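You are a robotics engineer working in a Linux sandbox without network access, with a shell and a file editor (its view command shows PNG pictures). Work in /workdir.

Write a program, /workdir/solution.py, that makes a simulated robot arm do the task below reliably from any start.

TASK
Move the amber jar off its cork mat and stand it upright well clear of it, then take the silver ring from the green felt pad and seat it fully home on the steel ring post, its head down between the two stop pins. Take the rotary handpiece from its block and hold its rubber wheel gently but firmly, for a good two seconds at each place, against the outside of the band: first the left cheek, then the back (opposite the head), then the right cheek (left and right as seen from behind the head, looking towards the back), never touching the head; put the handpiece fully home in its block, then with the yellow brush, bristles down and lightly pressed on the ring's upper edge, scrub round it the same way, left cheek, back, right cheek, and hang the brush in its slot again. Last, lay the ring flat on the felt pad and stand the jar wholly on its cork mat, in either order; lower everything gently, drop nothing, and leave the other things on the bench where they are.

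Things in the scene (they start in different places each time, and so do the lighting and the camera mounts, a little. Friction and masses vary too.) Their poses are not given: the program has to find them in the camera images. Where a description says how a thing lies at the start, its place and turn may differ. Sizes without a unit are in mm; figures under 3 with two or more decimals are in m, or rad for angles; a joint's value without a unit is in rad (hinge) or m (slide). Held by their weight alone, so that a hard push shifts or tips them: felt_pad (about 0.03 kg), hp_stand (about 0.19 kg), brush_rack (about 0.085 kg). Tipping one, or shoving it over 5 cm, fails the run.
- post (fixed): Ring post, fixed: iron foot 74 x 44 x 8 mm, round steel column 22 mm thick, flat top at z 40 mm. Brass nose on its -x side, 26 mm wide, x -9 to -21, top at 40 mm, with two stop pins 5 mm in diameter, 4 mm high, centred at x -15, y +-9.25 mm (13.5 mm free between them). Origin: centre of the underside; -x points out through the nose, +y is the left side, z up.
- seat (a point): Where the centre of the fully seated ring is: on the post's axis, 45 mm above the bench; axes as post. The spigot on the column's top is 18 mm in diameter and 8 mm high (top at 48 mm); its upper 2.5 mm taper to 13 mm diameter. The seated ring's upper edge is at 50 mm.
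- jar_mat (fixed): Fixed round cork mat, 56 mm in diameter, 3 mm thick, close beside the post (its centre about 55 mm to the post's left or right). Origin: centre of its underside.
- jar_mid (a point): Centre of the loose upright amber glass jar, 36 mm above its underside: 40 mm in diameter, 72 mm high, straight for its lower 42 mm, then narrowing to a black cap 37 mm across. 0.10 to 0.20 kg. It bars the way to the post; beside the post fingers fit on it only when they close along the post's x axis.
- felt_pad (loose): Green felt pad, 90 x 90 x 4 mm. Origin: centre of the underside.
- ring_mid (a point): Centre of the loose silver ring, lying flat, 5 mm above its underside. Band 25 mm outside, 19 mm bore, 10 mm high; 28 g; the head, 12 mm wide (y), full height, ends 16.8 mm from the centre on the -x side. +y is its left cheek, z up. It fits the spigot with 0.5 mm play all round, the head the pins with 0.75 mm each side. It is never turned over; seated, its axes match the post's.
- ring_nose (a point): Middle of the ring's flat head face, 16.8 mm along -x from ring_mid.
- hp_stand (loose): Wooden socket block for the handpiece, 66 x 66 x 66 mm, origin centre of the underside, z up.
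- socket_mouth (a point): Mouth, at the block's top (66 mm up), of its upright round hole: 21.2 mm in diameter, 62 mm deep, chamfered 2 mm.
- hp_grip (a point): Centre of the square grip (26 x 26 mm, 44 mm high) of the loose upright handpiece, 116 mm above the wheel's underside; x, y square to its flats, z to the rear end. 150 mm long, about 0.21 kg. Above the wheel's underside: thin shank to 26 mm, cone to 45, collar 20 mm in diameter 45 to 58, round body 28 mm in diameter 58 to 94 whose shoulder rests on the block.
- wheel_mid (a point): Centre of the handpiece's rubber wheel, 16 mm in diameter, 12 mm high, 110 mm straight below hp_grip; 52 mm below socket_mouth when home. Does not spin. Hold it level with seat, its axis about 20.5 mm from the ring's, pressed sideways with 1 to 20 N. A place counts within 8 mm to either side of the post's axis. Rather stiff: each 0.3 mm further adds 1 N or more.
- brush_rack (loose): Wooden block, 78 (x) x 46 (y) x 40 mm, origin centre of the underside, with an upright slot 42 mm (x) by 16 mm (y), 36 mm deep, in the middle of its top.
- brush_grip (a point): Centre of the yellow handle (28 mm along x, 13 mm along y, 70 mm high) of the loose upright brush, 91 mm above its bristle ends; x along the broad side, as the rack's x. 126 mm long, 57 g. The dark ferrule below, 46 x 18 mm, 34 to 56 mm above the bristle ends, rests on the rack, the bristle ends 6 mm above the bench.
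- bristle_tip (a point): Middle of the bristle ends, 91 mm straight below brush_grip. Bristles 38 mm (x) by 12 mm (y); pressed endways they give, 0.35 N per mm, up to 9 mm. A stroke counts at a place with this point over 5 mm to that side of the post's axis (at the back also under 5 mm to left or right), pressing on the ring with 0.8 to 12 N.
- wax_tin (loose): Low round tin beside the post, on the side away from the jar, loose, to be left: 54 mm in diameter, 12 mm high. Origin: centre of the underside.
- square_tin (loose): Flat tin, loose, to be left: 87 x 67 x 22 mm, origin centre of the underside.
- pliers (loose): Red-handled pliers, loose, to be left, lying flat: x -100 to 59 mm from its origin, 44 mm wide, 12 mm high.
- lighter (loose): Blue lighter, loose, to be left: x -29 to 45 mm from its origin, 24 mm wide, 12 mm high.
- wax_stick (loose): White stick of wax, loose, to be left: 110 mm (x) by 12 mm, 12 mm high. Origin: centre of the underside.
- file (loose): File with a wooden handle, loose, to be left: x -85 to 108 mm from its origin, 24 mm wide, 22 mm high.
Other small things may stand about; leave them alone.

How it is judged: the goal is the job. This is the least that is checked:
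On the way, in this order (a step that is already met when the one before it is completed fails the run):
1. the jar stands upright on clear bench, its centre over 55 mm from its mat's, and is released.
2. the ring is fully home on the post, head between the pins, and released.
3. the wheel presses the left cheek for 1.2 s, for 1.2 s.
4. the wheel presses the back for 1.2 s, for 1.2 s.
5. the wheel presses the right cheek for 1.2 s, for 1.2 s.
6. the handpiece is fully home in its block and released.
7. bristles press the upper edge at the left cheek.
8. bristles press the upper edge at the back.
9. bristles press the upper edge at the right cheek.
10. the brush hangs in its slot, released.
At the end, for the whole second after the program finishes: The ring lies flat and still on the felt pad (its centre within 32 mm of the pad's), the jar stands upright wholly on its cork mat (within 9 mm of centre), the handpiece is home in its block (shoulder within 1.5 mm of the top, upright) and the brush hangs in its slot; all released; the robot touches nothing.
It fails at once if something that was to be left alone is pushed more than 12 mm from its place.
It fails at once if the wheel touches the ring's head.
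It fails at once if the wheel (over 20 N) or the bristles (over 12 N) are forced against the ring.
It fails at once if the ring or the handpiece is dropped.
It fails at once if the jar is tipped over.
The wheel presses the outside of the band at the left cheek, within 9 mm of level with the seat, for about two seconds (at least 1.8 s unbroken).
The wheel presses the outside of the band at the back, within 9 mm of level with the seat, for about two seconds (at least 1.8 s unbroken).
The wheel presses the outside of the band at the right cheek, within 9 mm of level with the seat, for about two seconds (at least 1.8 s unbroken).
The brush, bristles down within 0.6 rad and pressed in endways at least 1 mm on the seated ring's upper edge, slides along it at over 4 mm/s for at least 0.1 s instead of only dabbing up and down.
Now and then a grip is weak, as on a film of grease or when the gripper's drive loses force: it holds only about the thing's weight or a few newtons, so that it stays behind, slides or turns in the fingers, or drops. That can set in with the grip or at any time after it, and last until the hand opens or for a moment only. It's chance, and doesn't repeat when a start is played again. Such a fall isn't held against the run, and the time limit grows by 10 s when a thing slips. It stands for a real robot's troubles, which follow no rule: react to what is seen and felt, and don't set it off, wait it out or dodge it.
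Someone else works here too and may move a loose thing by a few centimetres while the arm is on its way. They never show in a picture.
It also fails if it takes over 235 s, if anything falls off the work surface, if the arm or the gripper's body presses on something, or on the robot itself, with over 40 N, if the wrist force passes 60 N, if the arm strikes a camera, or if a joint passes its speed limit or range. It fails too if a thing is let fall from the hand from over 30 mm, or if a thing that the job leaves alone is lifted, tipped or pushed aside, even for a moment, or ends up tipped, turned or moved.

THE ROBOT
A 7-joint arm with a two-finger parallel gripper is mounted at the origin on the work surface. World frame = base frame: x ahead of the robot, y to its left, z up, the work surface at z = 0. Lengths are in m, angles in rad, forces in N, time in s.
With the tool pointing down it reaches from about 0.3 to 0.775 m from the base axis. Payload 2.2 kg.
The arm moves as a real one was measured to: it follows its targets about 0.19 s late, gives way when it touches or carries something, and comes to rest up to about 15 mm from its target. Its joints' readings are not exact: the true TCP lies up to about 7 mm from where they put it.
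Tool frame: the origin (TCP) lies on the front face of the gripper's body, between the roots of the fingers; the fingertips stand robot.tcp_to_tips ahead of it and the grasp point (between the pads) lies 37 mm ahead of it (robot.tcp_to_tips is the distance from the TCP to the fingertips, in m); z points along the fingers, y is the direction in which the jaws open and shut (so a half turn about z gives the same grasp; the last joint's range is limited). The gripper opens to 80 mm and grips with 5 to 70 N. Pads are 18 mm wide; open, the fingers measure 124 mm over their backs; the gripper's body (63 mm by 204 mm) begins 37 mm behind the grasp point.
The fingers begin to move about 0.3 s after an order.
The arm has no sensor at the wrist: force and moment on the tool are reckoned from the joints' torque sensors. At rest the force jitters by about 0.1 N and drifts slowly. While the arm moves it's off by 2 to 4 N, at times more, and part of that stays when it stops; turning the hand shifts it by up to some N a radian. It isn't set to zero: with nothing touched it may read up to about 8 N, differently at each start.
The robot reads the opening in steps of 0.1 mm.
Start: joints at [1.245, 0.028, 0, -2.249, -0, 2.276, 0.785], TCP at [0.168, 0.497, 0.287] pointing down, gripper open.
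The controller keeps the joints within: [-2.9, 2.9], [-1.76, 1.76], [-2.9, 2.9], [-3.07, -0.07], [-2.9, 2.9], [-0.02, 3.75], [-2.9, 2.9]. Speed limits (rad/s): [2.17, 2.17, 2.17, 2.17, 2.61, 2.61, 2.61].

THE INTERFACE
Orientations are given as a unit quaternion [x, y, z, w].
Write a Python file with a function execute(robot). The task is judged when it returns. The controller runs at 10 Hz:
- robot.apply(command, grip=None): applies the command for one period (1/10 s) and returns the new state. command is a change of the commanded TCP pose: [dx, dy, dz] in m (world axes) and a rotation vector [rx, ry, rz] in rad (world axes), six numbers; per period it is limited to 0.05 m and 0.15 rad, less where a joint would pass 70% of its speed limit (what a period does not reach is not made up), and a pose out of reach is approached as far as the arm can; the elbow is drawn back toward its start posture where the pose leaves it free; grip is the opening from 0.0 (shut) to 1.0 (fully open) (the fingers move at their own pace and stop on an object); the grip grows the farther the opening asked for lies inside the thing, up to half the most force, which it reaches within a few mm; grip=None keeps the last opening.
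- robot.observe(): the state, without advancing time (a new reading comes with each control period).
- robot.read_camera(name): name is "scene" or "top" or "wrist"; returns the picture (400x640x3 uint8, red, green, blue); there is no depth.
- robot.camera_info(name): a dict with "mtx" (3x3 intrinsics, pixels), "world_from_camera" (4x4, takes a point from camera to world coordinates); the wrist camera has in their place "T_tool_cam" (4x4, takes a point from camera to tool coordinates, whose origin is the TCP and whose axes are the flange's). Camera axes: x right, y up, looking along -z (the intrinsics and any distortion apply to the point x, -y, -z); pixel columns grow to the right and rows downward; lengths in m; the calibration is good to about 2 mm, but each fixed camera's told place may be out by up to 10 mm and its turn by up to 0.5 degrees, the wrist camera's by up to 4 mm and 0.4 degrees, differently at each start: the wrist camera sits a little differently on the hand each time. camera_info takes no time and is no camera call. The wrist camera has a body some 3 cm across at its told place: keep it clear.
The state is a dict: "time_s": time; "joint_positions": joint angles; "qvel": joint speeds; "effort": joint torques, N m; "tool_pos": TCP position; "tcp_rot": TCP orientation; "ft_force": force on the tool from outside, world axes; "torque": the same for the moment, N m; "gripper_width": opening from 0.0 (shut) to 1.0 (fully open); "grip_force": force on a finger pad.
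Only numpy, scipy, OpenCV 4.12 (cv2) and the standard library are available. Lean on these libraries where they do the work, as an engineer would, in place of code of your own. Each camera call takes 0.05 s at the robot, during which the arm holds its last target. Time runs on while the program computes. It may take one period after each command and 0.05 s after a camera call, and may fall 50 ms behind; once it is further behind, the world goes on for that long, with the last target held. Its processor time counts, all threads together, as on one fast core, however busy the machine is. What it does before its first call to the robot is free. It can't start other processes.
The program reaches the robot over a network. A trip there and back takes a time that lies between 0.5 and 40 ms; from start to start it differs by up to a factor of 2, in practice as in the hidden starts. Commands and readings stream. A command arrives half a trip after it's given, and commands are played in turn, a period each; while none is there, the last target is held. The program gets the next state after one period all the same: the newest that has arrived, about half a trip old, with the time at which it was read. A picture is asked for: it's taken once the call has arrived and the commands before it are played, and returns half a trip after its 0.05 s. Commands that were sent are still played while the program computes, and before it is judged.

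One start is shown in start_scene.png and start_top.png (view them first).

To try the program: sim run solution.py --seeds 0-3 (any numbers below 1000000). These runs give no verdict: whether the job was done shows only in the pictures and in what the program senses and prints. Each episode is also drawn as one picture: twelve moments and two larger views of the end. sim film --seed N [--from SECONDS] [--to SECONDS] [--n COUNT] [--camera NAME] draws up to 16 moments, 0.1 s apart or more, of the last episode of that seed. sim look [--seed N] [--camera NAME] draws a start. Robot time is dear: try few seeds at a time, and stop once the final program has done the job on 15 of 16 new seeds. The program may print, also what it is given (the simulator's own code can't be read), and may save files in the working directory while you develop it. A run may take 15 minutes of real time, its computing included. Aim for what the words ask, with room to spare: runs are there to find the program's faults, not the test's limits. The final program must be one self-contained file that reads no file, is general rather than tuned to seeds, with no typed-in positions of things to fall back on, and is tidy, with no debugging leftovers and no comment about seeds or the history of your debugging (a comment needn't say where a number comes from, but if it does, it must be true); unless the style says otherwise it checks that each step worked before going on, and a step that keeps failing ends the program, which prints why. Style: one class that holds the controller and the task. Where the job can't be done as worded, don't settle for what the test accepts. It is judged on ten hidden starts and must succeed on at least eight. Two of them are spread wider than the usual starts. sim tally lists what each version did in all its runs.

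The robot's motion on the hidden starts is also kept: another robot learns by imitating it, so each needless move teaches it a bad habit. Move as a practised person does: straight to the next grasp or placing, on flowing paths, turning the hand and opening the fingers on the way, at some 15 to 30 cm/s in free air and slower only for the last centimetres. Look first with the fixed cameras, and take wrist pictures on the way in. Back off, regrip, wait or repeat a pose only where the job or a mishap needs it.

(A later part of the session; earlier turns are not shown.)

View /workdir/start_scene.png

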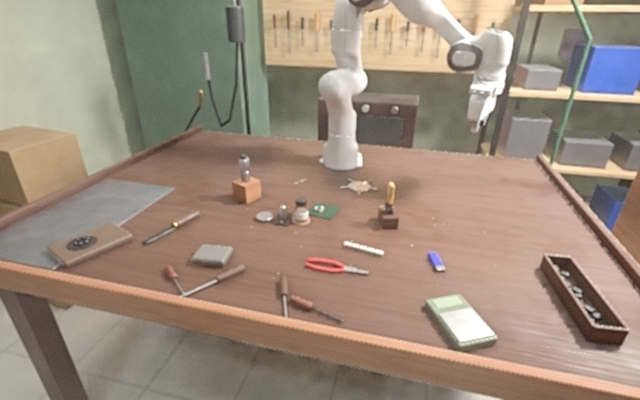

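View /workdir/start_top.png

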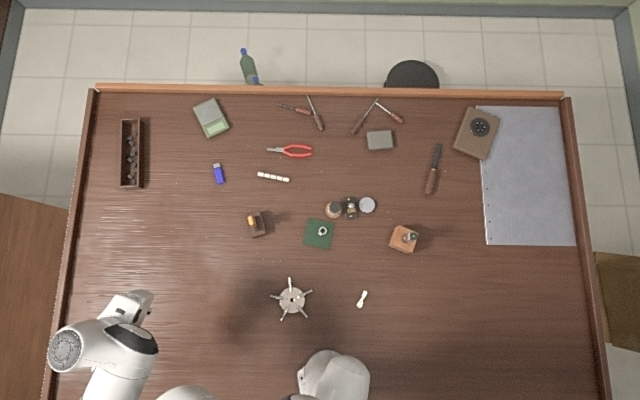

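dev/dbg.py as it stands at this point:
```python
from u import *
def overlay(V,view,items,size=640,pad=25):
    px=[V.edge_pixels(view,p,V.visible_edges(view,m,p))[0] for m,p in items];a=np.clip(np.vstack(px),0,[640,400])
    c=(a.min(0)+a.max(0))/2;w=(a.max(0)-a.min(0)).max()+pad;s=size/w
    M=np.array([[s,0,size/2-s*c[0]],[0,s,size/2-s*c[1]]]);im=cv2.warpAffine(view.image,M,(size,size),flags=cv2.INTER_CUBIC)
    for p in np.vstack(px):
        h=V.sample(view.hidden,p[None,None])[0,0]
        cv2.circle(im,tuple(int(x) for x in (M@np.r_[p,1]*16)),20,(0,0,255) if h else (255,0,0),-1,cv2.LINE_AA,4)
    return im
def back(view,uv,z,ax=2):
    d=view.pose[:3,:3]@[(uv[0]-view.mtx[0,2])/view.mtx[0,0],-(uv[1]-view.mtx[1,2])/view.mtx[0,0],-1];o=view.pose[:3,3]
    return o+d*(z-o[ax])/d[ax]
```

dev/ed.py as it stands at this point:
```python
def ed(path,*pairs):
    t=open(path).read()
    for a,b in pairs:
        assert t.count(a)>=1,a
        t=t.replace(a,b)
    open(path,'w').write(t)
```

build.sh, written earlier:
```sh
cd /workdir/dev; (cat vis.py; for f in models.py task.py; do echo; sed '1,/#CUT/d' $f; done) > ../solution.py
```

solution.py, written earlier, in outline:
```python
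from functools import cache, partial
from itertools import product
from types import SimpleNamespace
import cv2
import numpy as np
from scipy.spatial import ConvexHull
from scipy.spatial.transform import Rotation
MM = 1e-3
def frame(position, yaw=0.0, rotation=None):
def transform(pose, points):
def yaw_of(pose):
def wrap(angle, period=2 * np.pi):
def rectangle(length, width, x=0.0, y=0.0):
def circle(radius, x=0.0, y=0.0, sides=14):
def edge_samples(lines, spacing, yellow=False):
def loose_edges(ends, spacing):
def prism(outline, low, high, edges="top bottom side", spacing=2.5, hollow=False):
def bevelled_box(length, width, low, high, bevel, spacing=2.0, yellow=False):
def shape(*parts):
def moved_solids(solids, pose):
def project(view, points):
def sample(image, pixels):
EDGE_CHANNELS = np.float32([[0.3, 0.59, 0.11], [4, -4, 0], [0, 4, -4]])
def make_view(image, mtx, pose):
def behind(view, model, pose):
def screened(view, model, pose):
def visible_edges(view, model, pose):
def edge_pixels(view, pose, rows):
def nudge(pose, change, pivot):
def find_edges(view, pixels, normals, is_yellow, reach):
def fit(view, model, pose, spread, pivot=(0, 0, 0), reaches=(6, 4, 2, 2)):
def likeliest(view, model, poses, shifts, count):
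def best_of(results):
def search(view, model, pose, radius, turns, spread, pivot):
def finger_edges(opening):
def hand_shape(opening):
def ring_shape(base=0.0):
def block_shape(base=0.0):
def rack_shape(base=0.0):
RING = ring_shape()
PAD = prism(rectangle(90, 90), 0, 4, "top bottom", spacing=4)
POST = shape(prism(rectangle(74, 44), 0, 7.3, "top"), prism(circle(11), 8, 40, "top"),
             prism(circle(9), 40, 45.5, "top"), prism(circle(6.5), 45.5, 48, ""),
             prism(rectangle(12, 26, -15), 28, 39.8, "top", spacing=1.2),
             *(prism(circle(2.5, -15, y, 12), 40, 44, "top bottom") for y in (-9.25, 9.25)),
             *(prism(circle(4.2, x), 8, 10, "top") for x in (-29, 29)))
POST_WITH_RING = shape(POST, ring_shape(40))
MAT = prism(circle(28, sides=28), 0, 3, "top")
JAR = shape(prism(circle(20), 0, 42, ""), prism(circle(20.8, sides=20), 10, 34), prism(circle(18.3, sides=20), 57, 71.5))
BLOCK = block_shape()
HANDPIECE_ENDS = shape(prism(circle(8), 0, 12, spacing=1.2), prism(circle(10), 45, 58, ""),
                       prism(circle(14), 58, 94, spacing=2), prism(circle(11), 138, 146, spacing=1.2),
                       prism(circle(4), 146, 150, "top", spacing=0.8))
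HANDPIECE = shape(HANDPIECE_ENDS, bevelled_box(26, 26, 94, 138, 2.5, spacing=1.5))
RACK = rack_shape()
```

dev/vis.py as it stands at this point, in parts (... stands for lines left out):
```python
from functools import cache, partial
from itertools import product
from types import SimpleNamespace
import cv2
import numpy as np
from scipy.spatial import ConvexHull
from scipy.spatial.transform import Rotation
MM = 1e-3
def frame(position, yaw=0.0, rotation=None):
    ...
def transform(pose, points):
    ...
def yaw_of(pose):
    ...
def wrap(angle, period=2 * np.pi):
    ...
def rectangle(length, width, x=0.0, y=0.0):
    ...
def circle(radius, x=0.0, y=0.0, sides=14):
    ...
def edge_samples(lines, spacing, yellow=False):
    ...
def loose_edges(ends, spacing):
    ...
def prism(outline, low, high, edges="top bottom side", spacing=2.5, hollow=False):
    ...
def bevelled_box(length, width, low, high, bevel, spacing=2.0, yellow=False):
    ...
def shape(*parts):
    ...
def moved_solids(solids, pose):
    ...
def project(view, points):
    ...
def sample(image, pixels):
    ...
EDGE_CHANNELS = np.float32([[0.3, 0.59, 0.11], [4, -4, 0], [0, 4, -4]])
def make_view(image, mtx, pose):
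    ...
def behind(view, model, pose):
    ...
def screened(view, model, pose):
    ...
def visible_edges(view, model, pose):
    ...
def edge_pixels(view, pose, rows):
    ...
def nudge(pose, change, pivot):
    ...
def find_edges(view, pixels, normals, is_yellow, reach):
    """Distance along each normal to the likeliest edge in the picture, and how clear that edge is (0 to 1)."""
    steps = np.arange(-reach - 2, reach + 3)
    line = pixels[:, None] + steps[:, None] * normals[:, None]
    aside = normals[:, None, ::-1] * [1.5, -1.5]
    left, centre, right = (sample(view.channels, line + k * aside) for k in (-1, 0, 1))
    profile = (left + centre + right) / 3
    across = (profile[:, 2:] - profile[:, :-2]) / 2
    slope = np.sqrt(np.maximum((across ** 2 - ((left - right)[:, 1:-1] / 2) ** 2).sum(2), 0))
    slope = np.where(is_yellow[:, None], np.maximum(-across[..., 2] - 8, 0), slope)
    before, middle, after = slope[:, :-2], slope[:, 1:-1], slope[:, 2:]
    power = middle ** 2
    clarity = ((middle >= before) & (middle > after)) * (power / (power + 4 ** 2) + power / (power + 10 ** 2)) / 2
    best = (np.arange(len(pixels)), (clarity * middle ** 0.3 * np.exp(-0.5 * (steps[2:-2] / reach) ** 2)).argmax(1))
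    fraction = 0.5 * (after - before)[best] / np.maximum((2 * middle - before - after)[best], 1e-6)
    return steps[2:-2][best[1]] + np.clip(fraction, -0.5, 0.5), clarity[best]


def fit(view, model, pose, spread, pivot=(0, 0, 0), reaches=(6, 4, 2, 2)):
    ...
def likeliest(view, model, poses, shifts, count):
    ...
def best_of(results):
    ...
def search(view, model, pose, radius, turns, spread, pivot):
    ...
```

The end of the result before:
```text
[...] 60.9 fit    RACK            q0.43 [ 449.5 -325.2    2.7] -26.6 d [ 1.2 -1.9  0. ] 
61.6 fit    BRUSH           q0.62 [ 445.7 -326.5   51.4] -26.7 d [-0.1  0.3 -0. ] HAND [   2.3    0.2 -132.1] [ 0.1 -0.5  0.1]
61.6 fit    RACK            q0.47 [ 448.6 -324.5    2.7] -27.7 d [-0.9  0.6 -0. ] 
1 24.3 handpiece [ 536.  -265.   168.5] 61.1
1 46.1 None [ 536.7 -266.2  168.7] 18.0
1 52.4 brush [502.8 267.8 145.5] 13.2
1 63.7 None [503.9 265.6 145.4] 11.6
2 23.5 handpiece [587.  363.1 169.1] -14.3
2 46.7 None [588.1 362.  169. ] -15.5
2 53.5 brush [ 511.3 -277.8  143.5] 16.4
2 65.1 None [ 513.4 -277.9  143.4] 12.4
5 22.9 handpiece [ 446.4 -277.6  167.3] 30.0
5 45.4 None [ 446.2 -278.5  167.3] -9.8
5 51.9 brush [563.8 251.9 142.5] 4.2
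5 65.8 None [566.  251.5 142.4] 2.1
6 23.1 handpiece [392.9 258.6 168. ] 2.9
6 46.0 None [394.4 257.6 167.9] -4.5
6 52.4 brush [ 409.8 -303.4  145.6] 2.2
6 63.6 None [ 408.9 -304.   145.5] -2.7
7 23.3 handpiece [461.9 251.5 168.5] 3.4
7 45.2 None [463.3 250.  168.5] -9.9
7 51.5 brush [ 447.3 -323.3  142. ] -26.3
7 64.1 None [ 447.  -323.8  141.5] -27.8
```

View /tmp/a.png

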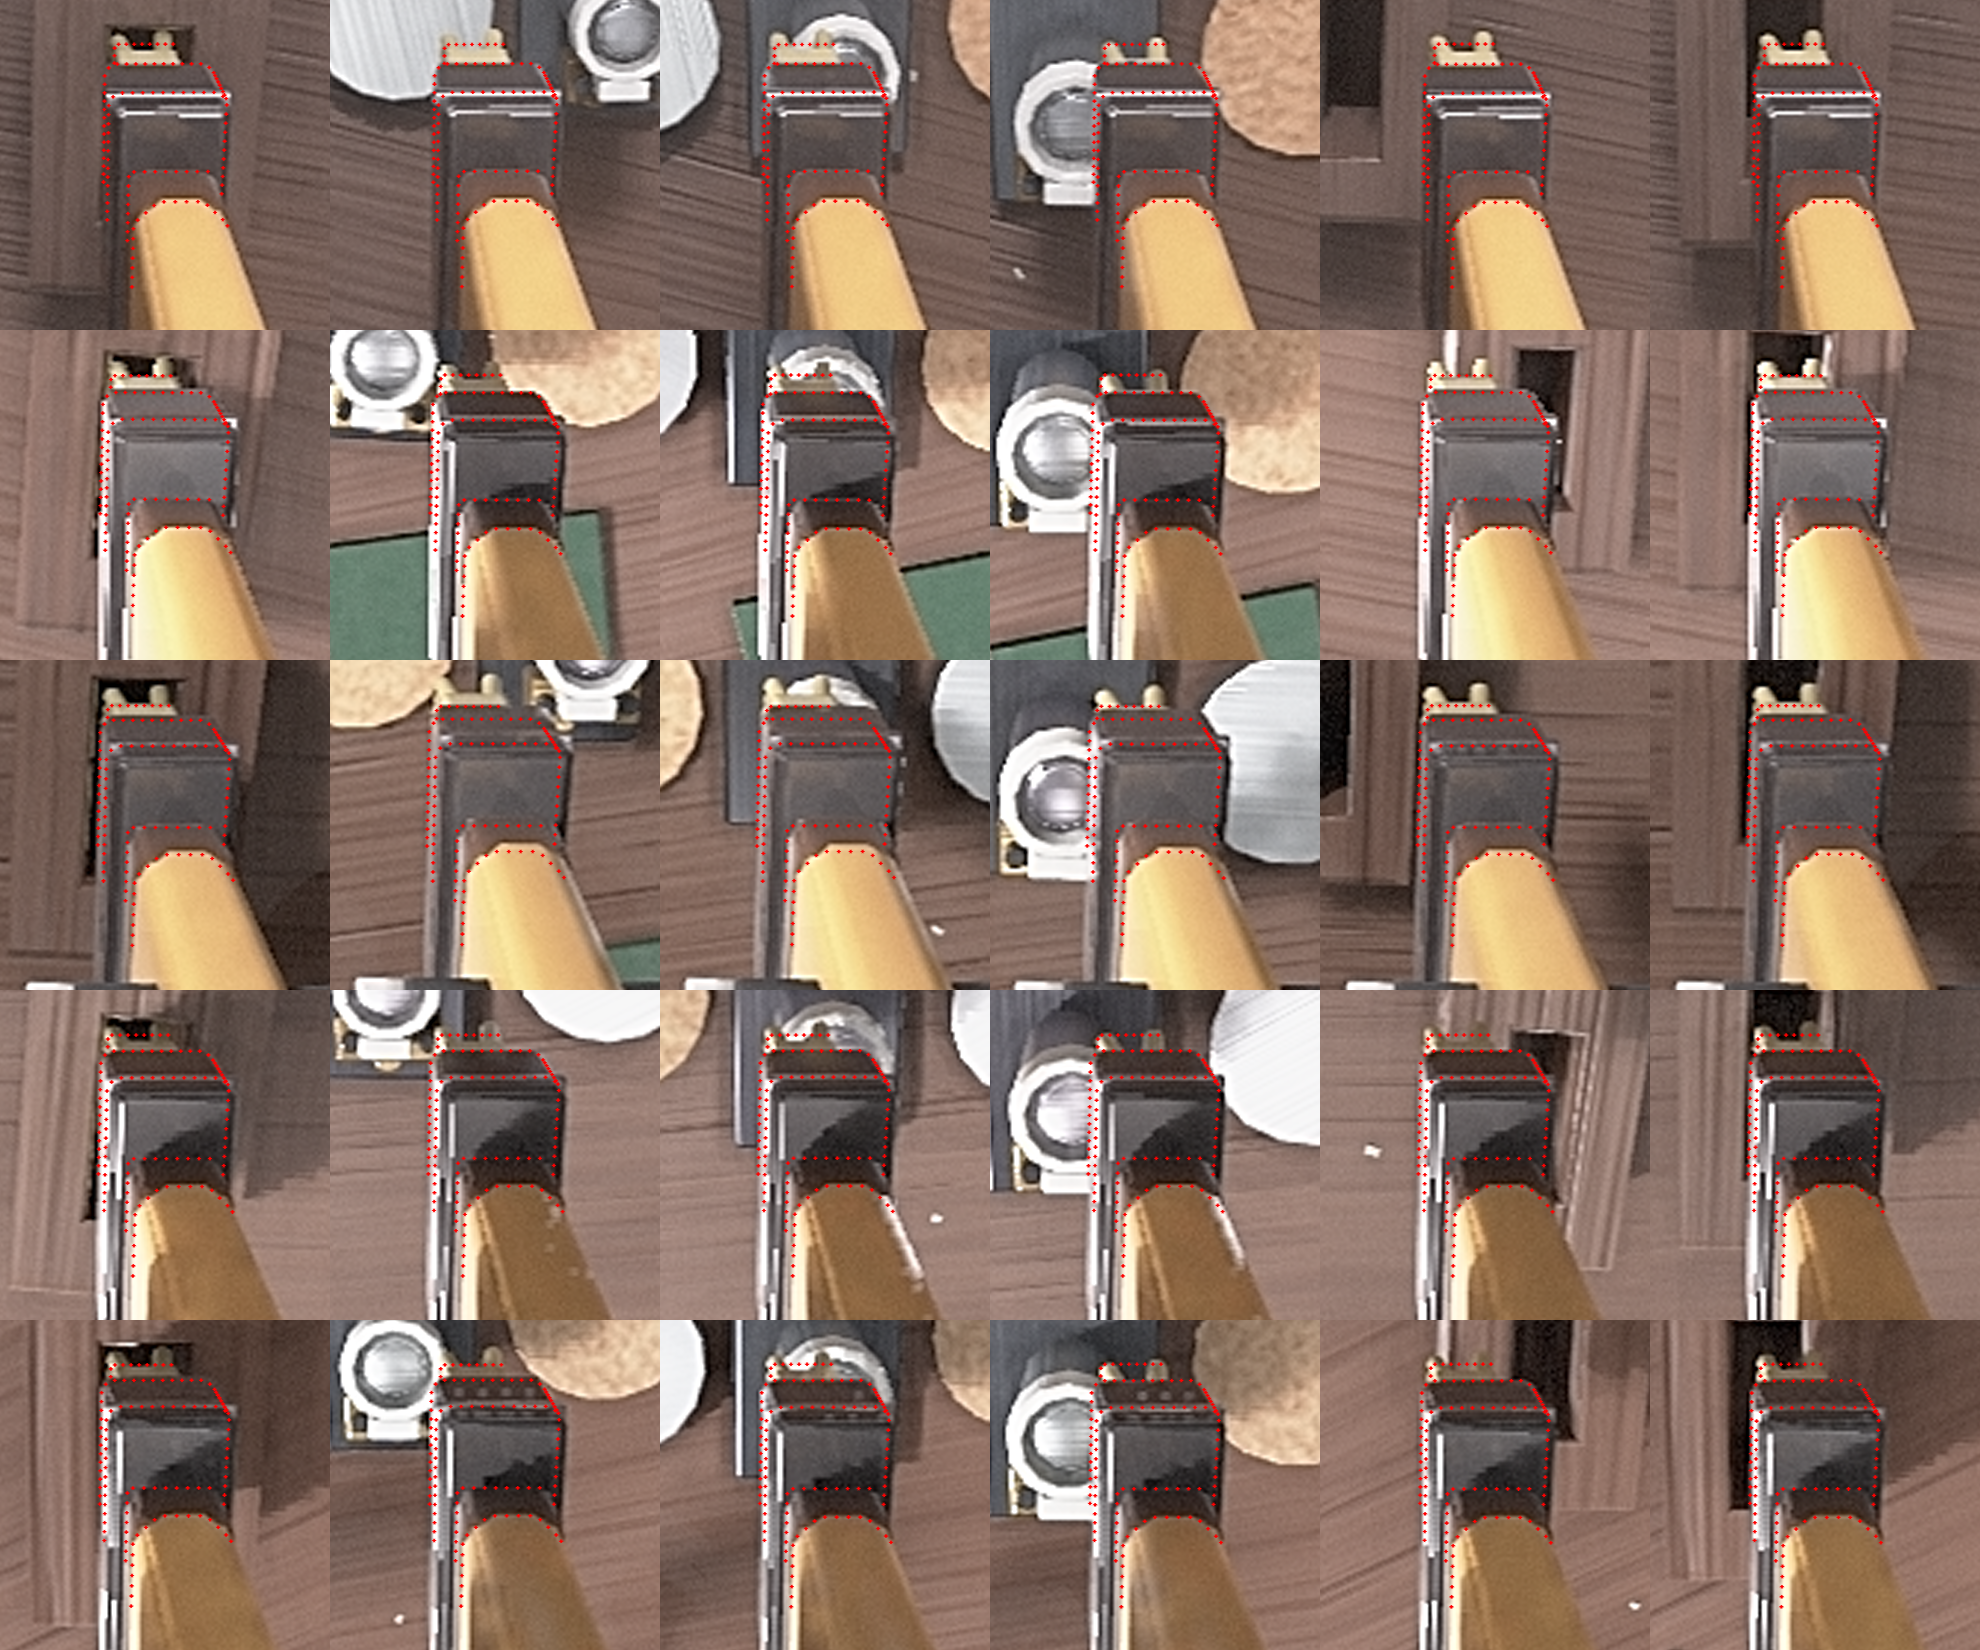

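```bash
cd /workdir/dev; cat > b2.py <<'E'
import sys; sys.path.insert(0,'/workdir')
from dbg import *; import solution as V
ims=[]
for r in '1256':
    L=load('r'+r);B={}
    for f in L['fits']:
        if f['name']=='rest:brush' and (f['pic'] not in B or f['q']>B[f['pic']]['q']+.02): B[f['pic']]=f
    for f in list(B.values())[1:]:
        v=V.make_view(L['pics'][f['pic']][1],f['mtx'],f['cam']);m=V.THINGS['brush'].at_rest
        ims.append(overlay(V,v,[(m,f['pose'])],900,10))
mont(ims,2,'/tmp/a.png')
E
python3 b2.py
```

View /tmp/a.png

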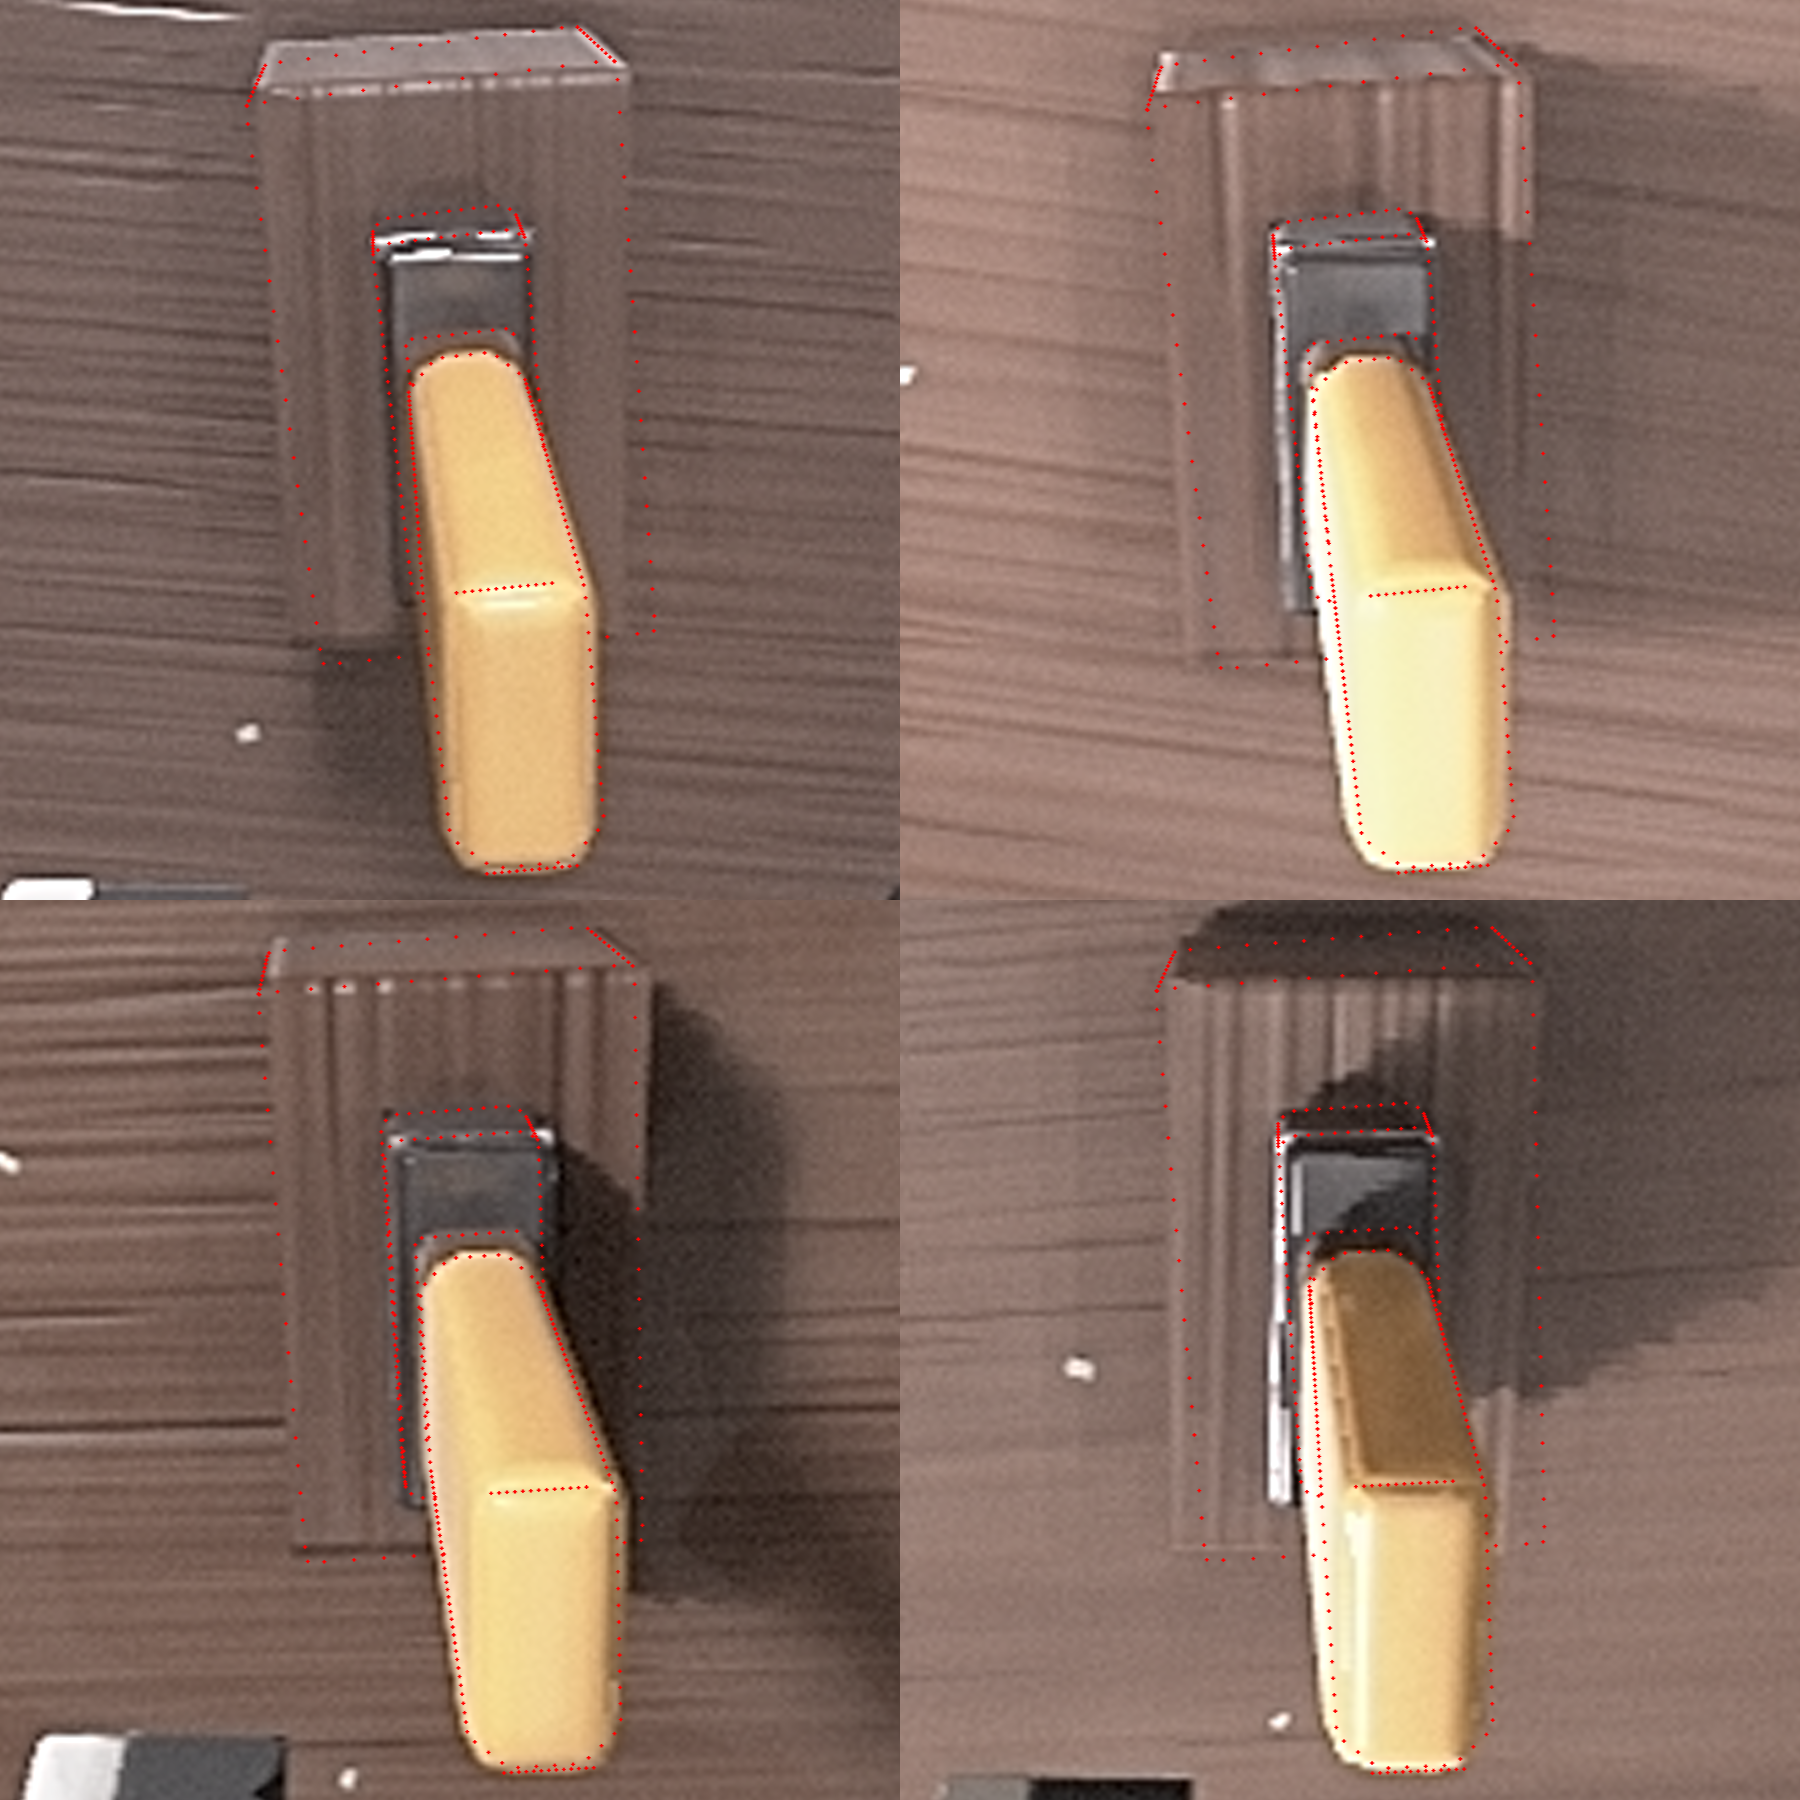

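```bash
cd /workdir/dev; python3 - <<'E'
from ed import ed
ed('vis.py',('np.maximum(-across[..., 2] - 8, 0)','np.maximum(-across[..., 2] - KB * across[..., 0] - 8, 0)'),('MM = 1e-3\n','MM = 1e-3\nKB=2.5\n'))
E
sh build.sh; cat > b3.py <<'E'
import sys; sys.path.insert(0,'/workdir')
from dbg import *; import solution as V
from scipy.spatial.transform import Rotation as R
np.set_printoptions(precision=1)
Cr=[];Ch=[]
for r in '12567':
    L=load('r'+r);B={}
    for f in L['fits']:
        k=f['pic'],f['name']
        if k not in B or f['q']>B[k]['q']+.03: B[k]=f
    B=list(B.values());yaw=np.mean([V.yaw_of(f['pose']) for f in B if f['name']=='RACK'])
    for f in B:
        v=V.make_view(L['pics'][f['pic']][1],f['mtx'],f['cam']);v.hidden=f['hidden']
        if f['name']=='rest:brush': Cr.append((r,v,V.frame(V.transform(f['pose'],(0,0,.098))-(0,0,.098),yaw)))
        if f['name']=='BRUSH':
            T=f['cam']@np.linalg.inv(f['mount']);Ch.append((r,V.screened(v,V.hand_shape(.0128),T),f['pose'],T))
def M(p): return V.shape(V.prism(V.rectangle(38,12),p[0],34,"bottom",spacing=1.5),V.bevelled_box(46,p[1],34,p[2],p[3],spacing=1.5),
  V.prism(V.rectangle(p[4],p[5]),56,66,"bottom",spacing=1.5),V.bevelled_box(p[6],p[7],p[8],126,p[9],spacing=1.5,yellow=True),
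  V.loose_edges([((x,-4,125.3),(x,4,125.3)) for x in (-p[10],p[10])],spacing=.6),V.prism(V.rectangle(p[11],p[12]),p[2],56,"top",spacing=1.5))
def F(p):
    m=M(p);mr=V.shape(m,V.rack_shape(-6))
    return ([V.fit(v,mr,P,[.01,.01,.004,.008,.008,.2],(0,0,.098),(8,6,4,2,2)) for r,v,P in Cr],[V.fit(v,m,P,[.003,.0002,.003,.003,.04,.003],(0,0,.098),(5,3,2,2)) for r,v,P,T in Ch])
def S(p): a,b=F(p);return np.mean([q for _,q in a])+np.mean([q for _,q in b])
def show(p):
    a,b=F(p)
    print(' '.join('%s q%.2f yaw%+.1f t%.1f|'%(c[0],q,np.degrees(V.yaw_of(P)-V.yaw_of(c[2])),np.degrees(np.arccos(P[2,2]))) for c,(P,q) in zip(Cr,a)))
    for r in '12567':
        H=np.array([(np.linalg.inv(c[3])@P)[:3,3]*1e3 for c,(P,q) in zip(Ch,b) if c[0]==r]);print(r,'x',H[:,0],'y',H[:,1].mean().round(1),'z',H[:,2])
p=np.array([15.5,18,50.5,1.3,26,12.5,28,13,64.5,3.3,12.7,42,15])
if __name__=='__main__':
  for V.KB in (0,1.5,4,2.5): print(V.KB,S(p));show(p)
  b=S(p)
  for st in (1,.5,.25):
    for i in range(len(p)):
      for d in (-1,1):
        while 1:
          t=p.copy();t[i]+=d*st*(2 if i in(0,2,8) else .6)
          if t[i]<.2: break
          s=S(t)
          if s<=b: break
          p,b=t,s
    print(p.round(2).tolist(),b)
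  show(p);a,b=F(p);m=M(p);m2=V.shape(m);m2.samples=m.samples[(m.samples[:,2]<.07)&(m.samples[:,0]>0)]
  mont([overlay(V,c[1],[(V.shape(m,V.rack_shape(-6)),r[0])],400,10) for c,r in zip(Cr,a)][1::2]+[overlay(V,c[1],[(m2,r[0])],400,30) for c,r in zip(Ch,b)][2::4],5,'/tmp/a.png')
E
python3 b3.py
```

View /tmp/a.png

```text
0 1.0970331110492801
1 q0.55 yaw-3.5 t0.9| 1 q0.54 yaw+2.5 t1.7| 2 q0.69 yaw-0.9 t1.5| 2 q0.55 yaw+3.9 t2.6| 5 q0.51 yaw-2.2 t0.9| 5 q0.54 yaw+3.1 t1.6| 6 q0.56 yaw-0.2 t1.2| 6 q0.48 yaw+5.3 t2.6| 7 q0.61 yaw+2.1 t0.9| 7 q0.55 yaw+1.3 t1.5|
1 x [0.9 0.6 0.2 0.1 0.5 1.  0.5] y -1.0 z [135.5 135.6 136.  136.2 135.9 135.7 135.9]
2 x [-0.5 -0.8  0.6  0.6  0.9 -0.8 -0.7] y 0.5 z [136.5 136.8 135.2 135.1 134.9 136.5 136.7]
5 x [-0.4 -0.7 -1.5 -1.8 -1.4 -1.1 -1.  -0.4 -1.1] y -0.6 z [132.9 132.8 133.  133.1 132.8 132.8 132.8 133.  132.9]
6 x [ 0.3 -0.  -0.  -0.   0.  -0.  -0. ] y 0.2 z [137.4 137.  136.6 136.4 136.6 136.8 136.7]
7 x [1.  1.  2.3 2.3 2.5 2.4 2.3] y -0.1 z [133.9 133.9 132.6 132.5 132.6 132.8 132.9]
1.5 1.23970282669376
1 q0.66 yaw-3.1 t0.7| 1 q0.56 yaw+3.1 t2.0| 2 q0.70 yaw-1.2 t1.6| 2 q0.74 yaw-0.9 t1.3| 5 q0.63 yaw-0.9 t0.8| 5 q0.66 yaw+1.3 t1.2| 6 q0.59 yaw-1.6 t1.9| 6 q0.59 yaw+1.0 t1.3| 7 q0.72 yaw+0.9 t1.0| 7 q0.66 yaw+1.9 t1.3|
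1 x [1.3 1.3 1.4 1.3 1.6 1.4 1.4] y -1.0 z [135.1 135.1 135.2 135.2 135.2 135.2 135.2]
2 x [1.6 1.3 1.3 1.1 1.5 1.4 1.4] y 0.2 z [133.9 134.2 133.9 133.7 133.5 134.1 134.2]
5 x [ 1.8  1.6 -0.8 -0.6 -0.2 -1.4  1.4  1.  -1. ] y -0.4 z [130.9 130.9 133.1 133.  132.9 133.3 131.  131.  133.1]
6 x [0.7 0.1 0.2 0.5 0.7 0.4 0.2] y -0.1 z [135.8 135.7 135.6 135.6 135.7 135.7 135.7]
7 x [2.9 2.1 2.7 2.8 2.9 2.7 2.7] y -0.6 z [132.4 132.7 131.9 131.8 132.  132.4 132.5]
4 1.256044133045468
1 q0.67 yaw-3.0 t0.6| 1 q0.57 yaw+3.2 t2.1| 2 q0.70 yaw-1.3 t1.6| 2 q0.75 yaw-1.0 t1.3| 5 q0.63 yaw-0.7 t0.7| 5 q0.67 yaw+1.2 t1.2| 6 q0.60 yaw-2.3 t2.0| 6 q0.59 yaw+0.9 t1.3| 7 q0.73 yaw+0.9 t1.0| 7 q0.66 yaw+1.9 t1.3|
1 x [1.4 1.4 1.5 1.4 1.6 1.4 1.4] y -1.0 z [135.1 135.1 135.2 135.1 135.1 135.1 135.2]
2 x [1.6 1.3 1.3 1.1 1.7 1.5 1.6] y 0.2 z [133.5 134.  133.8 133.5 133.4 134.  134.1]
5 x [ 1.8  1.6 -0.6 -0.2 -0.1 -0.3 -1.   1.2 -1. ] y -0.4 z [130.8 130.9 133.1 132.9 132.8 130.8 133.2 131.  133.2]
6 x [0.7 0.2 0.2 0.5 0.8 0.7 0.3] y -0.1 z [135.7 135.5 135.6 135.5 135.6 135.7 135.6]
7 x [2.9 2.7 2.7 2.8 3.  2.8 2.8] y -0.6 z [132.2 132.1 131.7 131.6 131.8 131.9 132.1]
2.5 1.2508134425198771
1 q0.67 yaw-3.0 t0.7| 1 q0.57 yaw+3.1 t2.1| 2 q0.70 yaw-1.3 t1.6| 2 q0.75 yaw-1.0 t1.3| 5 q0.63 yaw-0.7 t0.7| 5 q0.67 yaw+1.2 t1.2| 6 q0.59 yaw-2.1 t2.0| 6 q0.59 yaw+1.1 t1.3| 7 q0.73 yaw+0.9 t1.0| 7 q0.66 yaw+1.9 t1.3|
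1 x [1.4 1.4 1.4 1.4 1.6 1.4 1.4] y -1.0 z [135.1 135.1 135.2 135.2 135.2 135.2 135.2]
2 x [1.6 1.3 1.3 1.1 1.6 1.5 1.5] y 0.2 z [133.5 134.  133.8 133.6 133.4 134.1 134.1]
5 x [ 1.8  1.6 -0.8 -0.4 -0.1 -0.3  1.5 -0.7 -1. ] y -0.4 z [130.8 130.8 133.2 133.  132.8 130.8 130.9 133.2 133.2]
6 x [0.7 0.2 0.2 0.5 0.7 0.6 0.3] y -0.1 z [135.7 135.7 135.6 135.6 135.6 135.7 135.6]
7 x [2.9 2.6 2.7 2.8 3.  2.8 2.7] y -0.6 z [132.4 132.2 131.8 131.6 131.8 132.1 132.3]
[21.5, 17.4, 48.5, 1.3, 26.0, 12.5, 28.0, 13.0, 64.5, 3.3, 12.1, 43.8, 14.4] 1.274001930842958
[21.5, 17.4, 48.5, 1.3, 26.0, 11.9, 28.0, 13.0, 64.5, 3.3, 12.1, 43.5, 14.7] 1.2745836120897547
[21.5, 17.85, 47.5, 1.15, 26.0, 11.9, 28.15, 13.0, 64.0, 3.3, 12.25, 43.8, 14.85] 1.2836369137716725
1 q0.67 yaw-3.1 t0.6| 1 q0.56 yaw+2.8 t2.1| 2 q0.70 yaw-1.2 t1.6| 2 q0.75 yaw-1.2 t1.2| 5 q0.62 yaw-0.7 t0.8| 5 q0.67 yaw+1.1 t1.2| 6 q0.61 yaw-2.2 t2.1| 6 q0.61 yaw+0.6 t1.2| 7 q0.74 yaw+0.7 t1.1| 7 q0.67 yaw+1.6 t1.2|
1 x [0.4 0.3 0.4 0.3 0.2 0.3 0.3] y -0.9 z [135.1 135.2 135.3 135.2 135.2 135.2 135.2]
2 x [1.2 1.  1.2 1.1 1.2 1.1 1.1] y 0.3 z [133.3 134.1 133.8 133.6 133.4 134.1 134. ]
5 x [ 1.   1.  -0.7 -0.8 -0.7  0.3  0.9  0.8 -1.3] y -0.3 z [131.1 131.1 133.  133.  133.  130.9 131.  131.1 133.3]
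6 x [0.3 0.  0.1 0.3 0.5 0.2 0.2] y -0.2 z [135.7 135.6 135.6 135.5 135.5 135.6 135.6]
7 x [1.9 1.8 2.5 2.5 2.6 2.  1.9] y -0.6 z [132.6 132.5 131.7 131.5 131.6 132.6 132.6]
```

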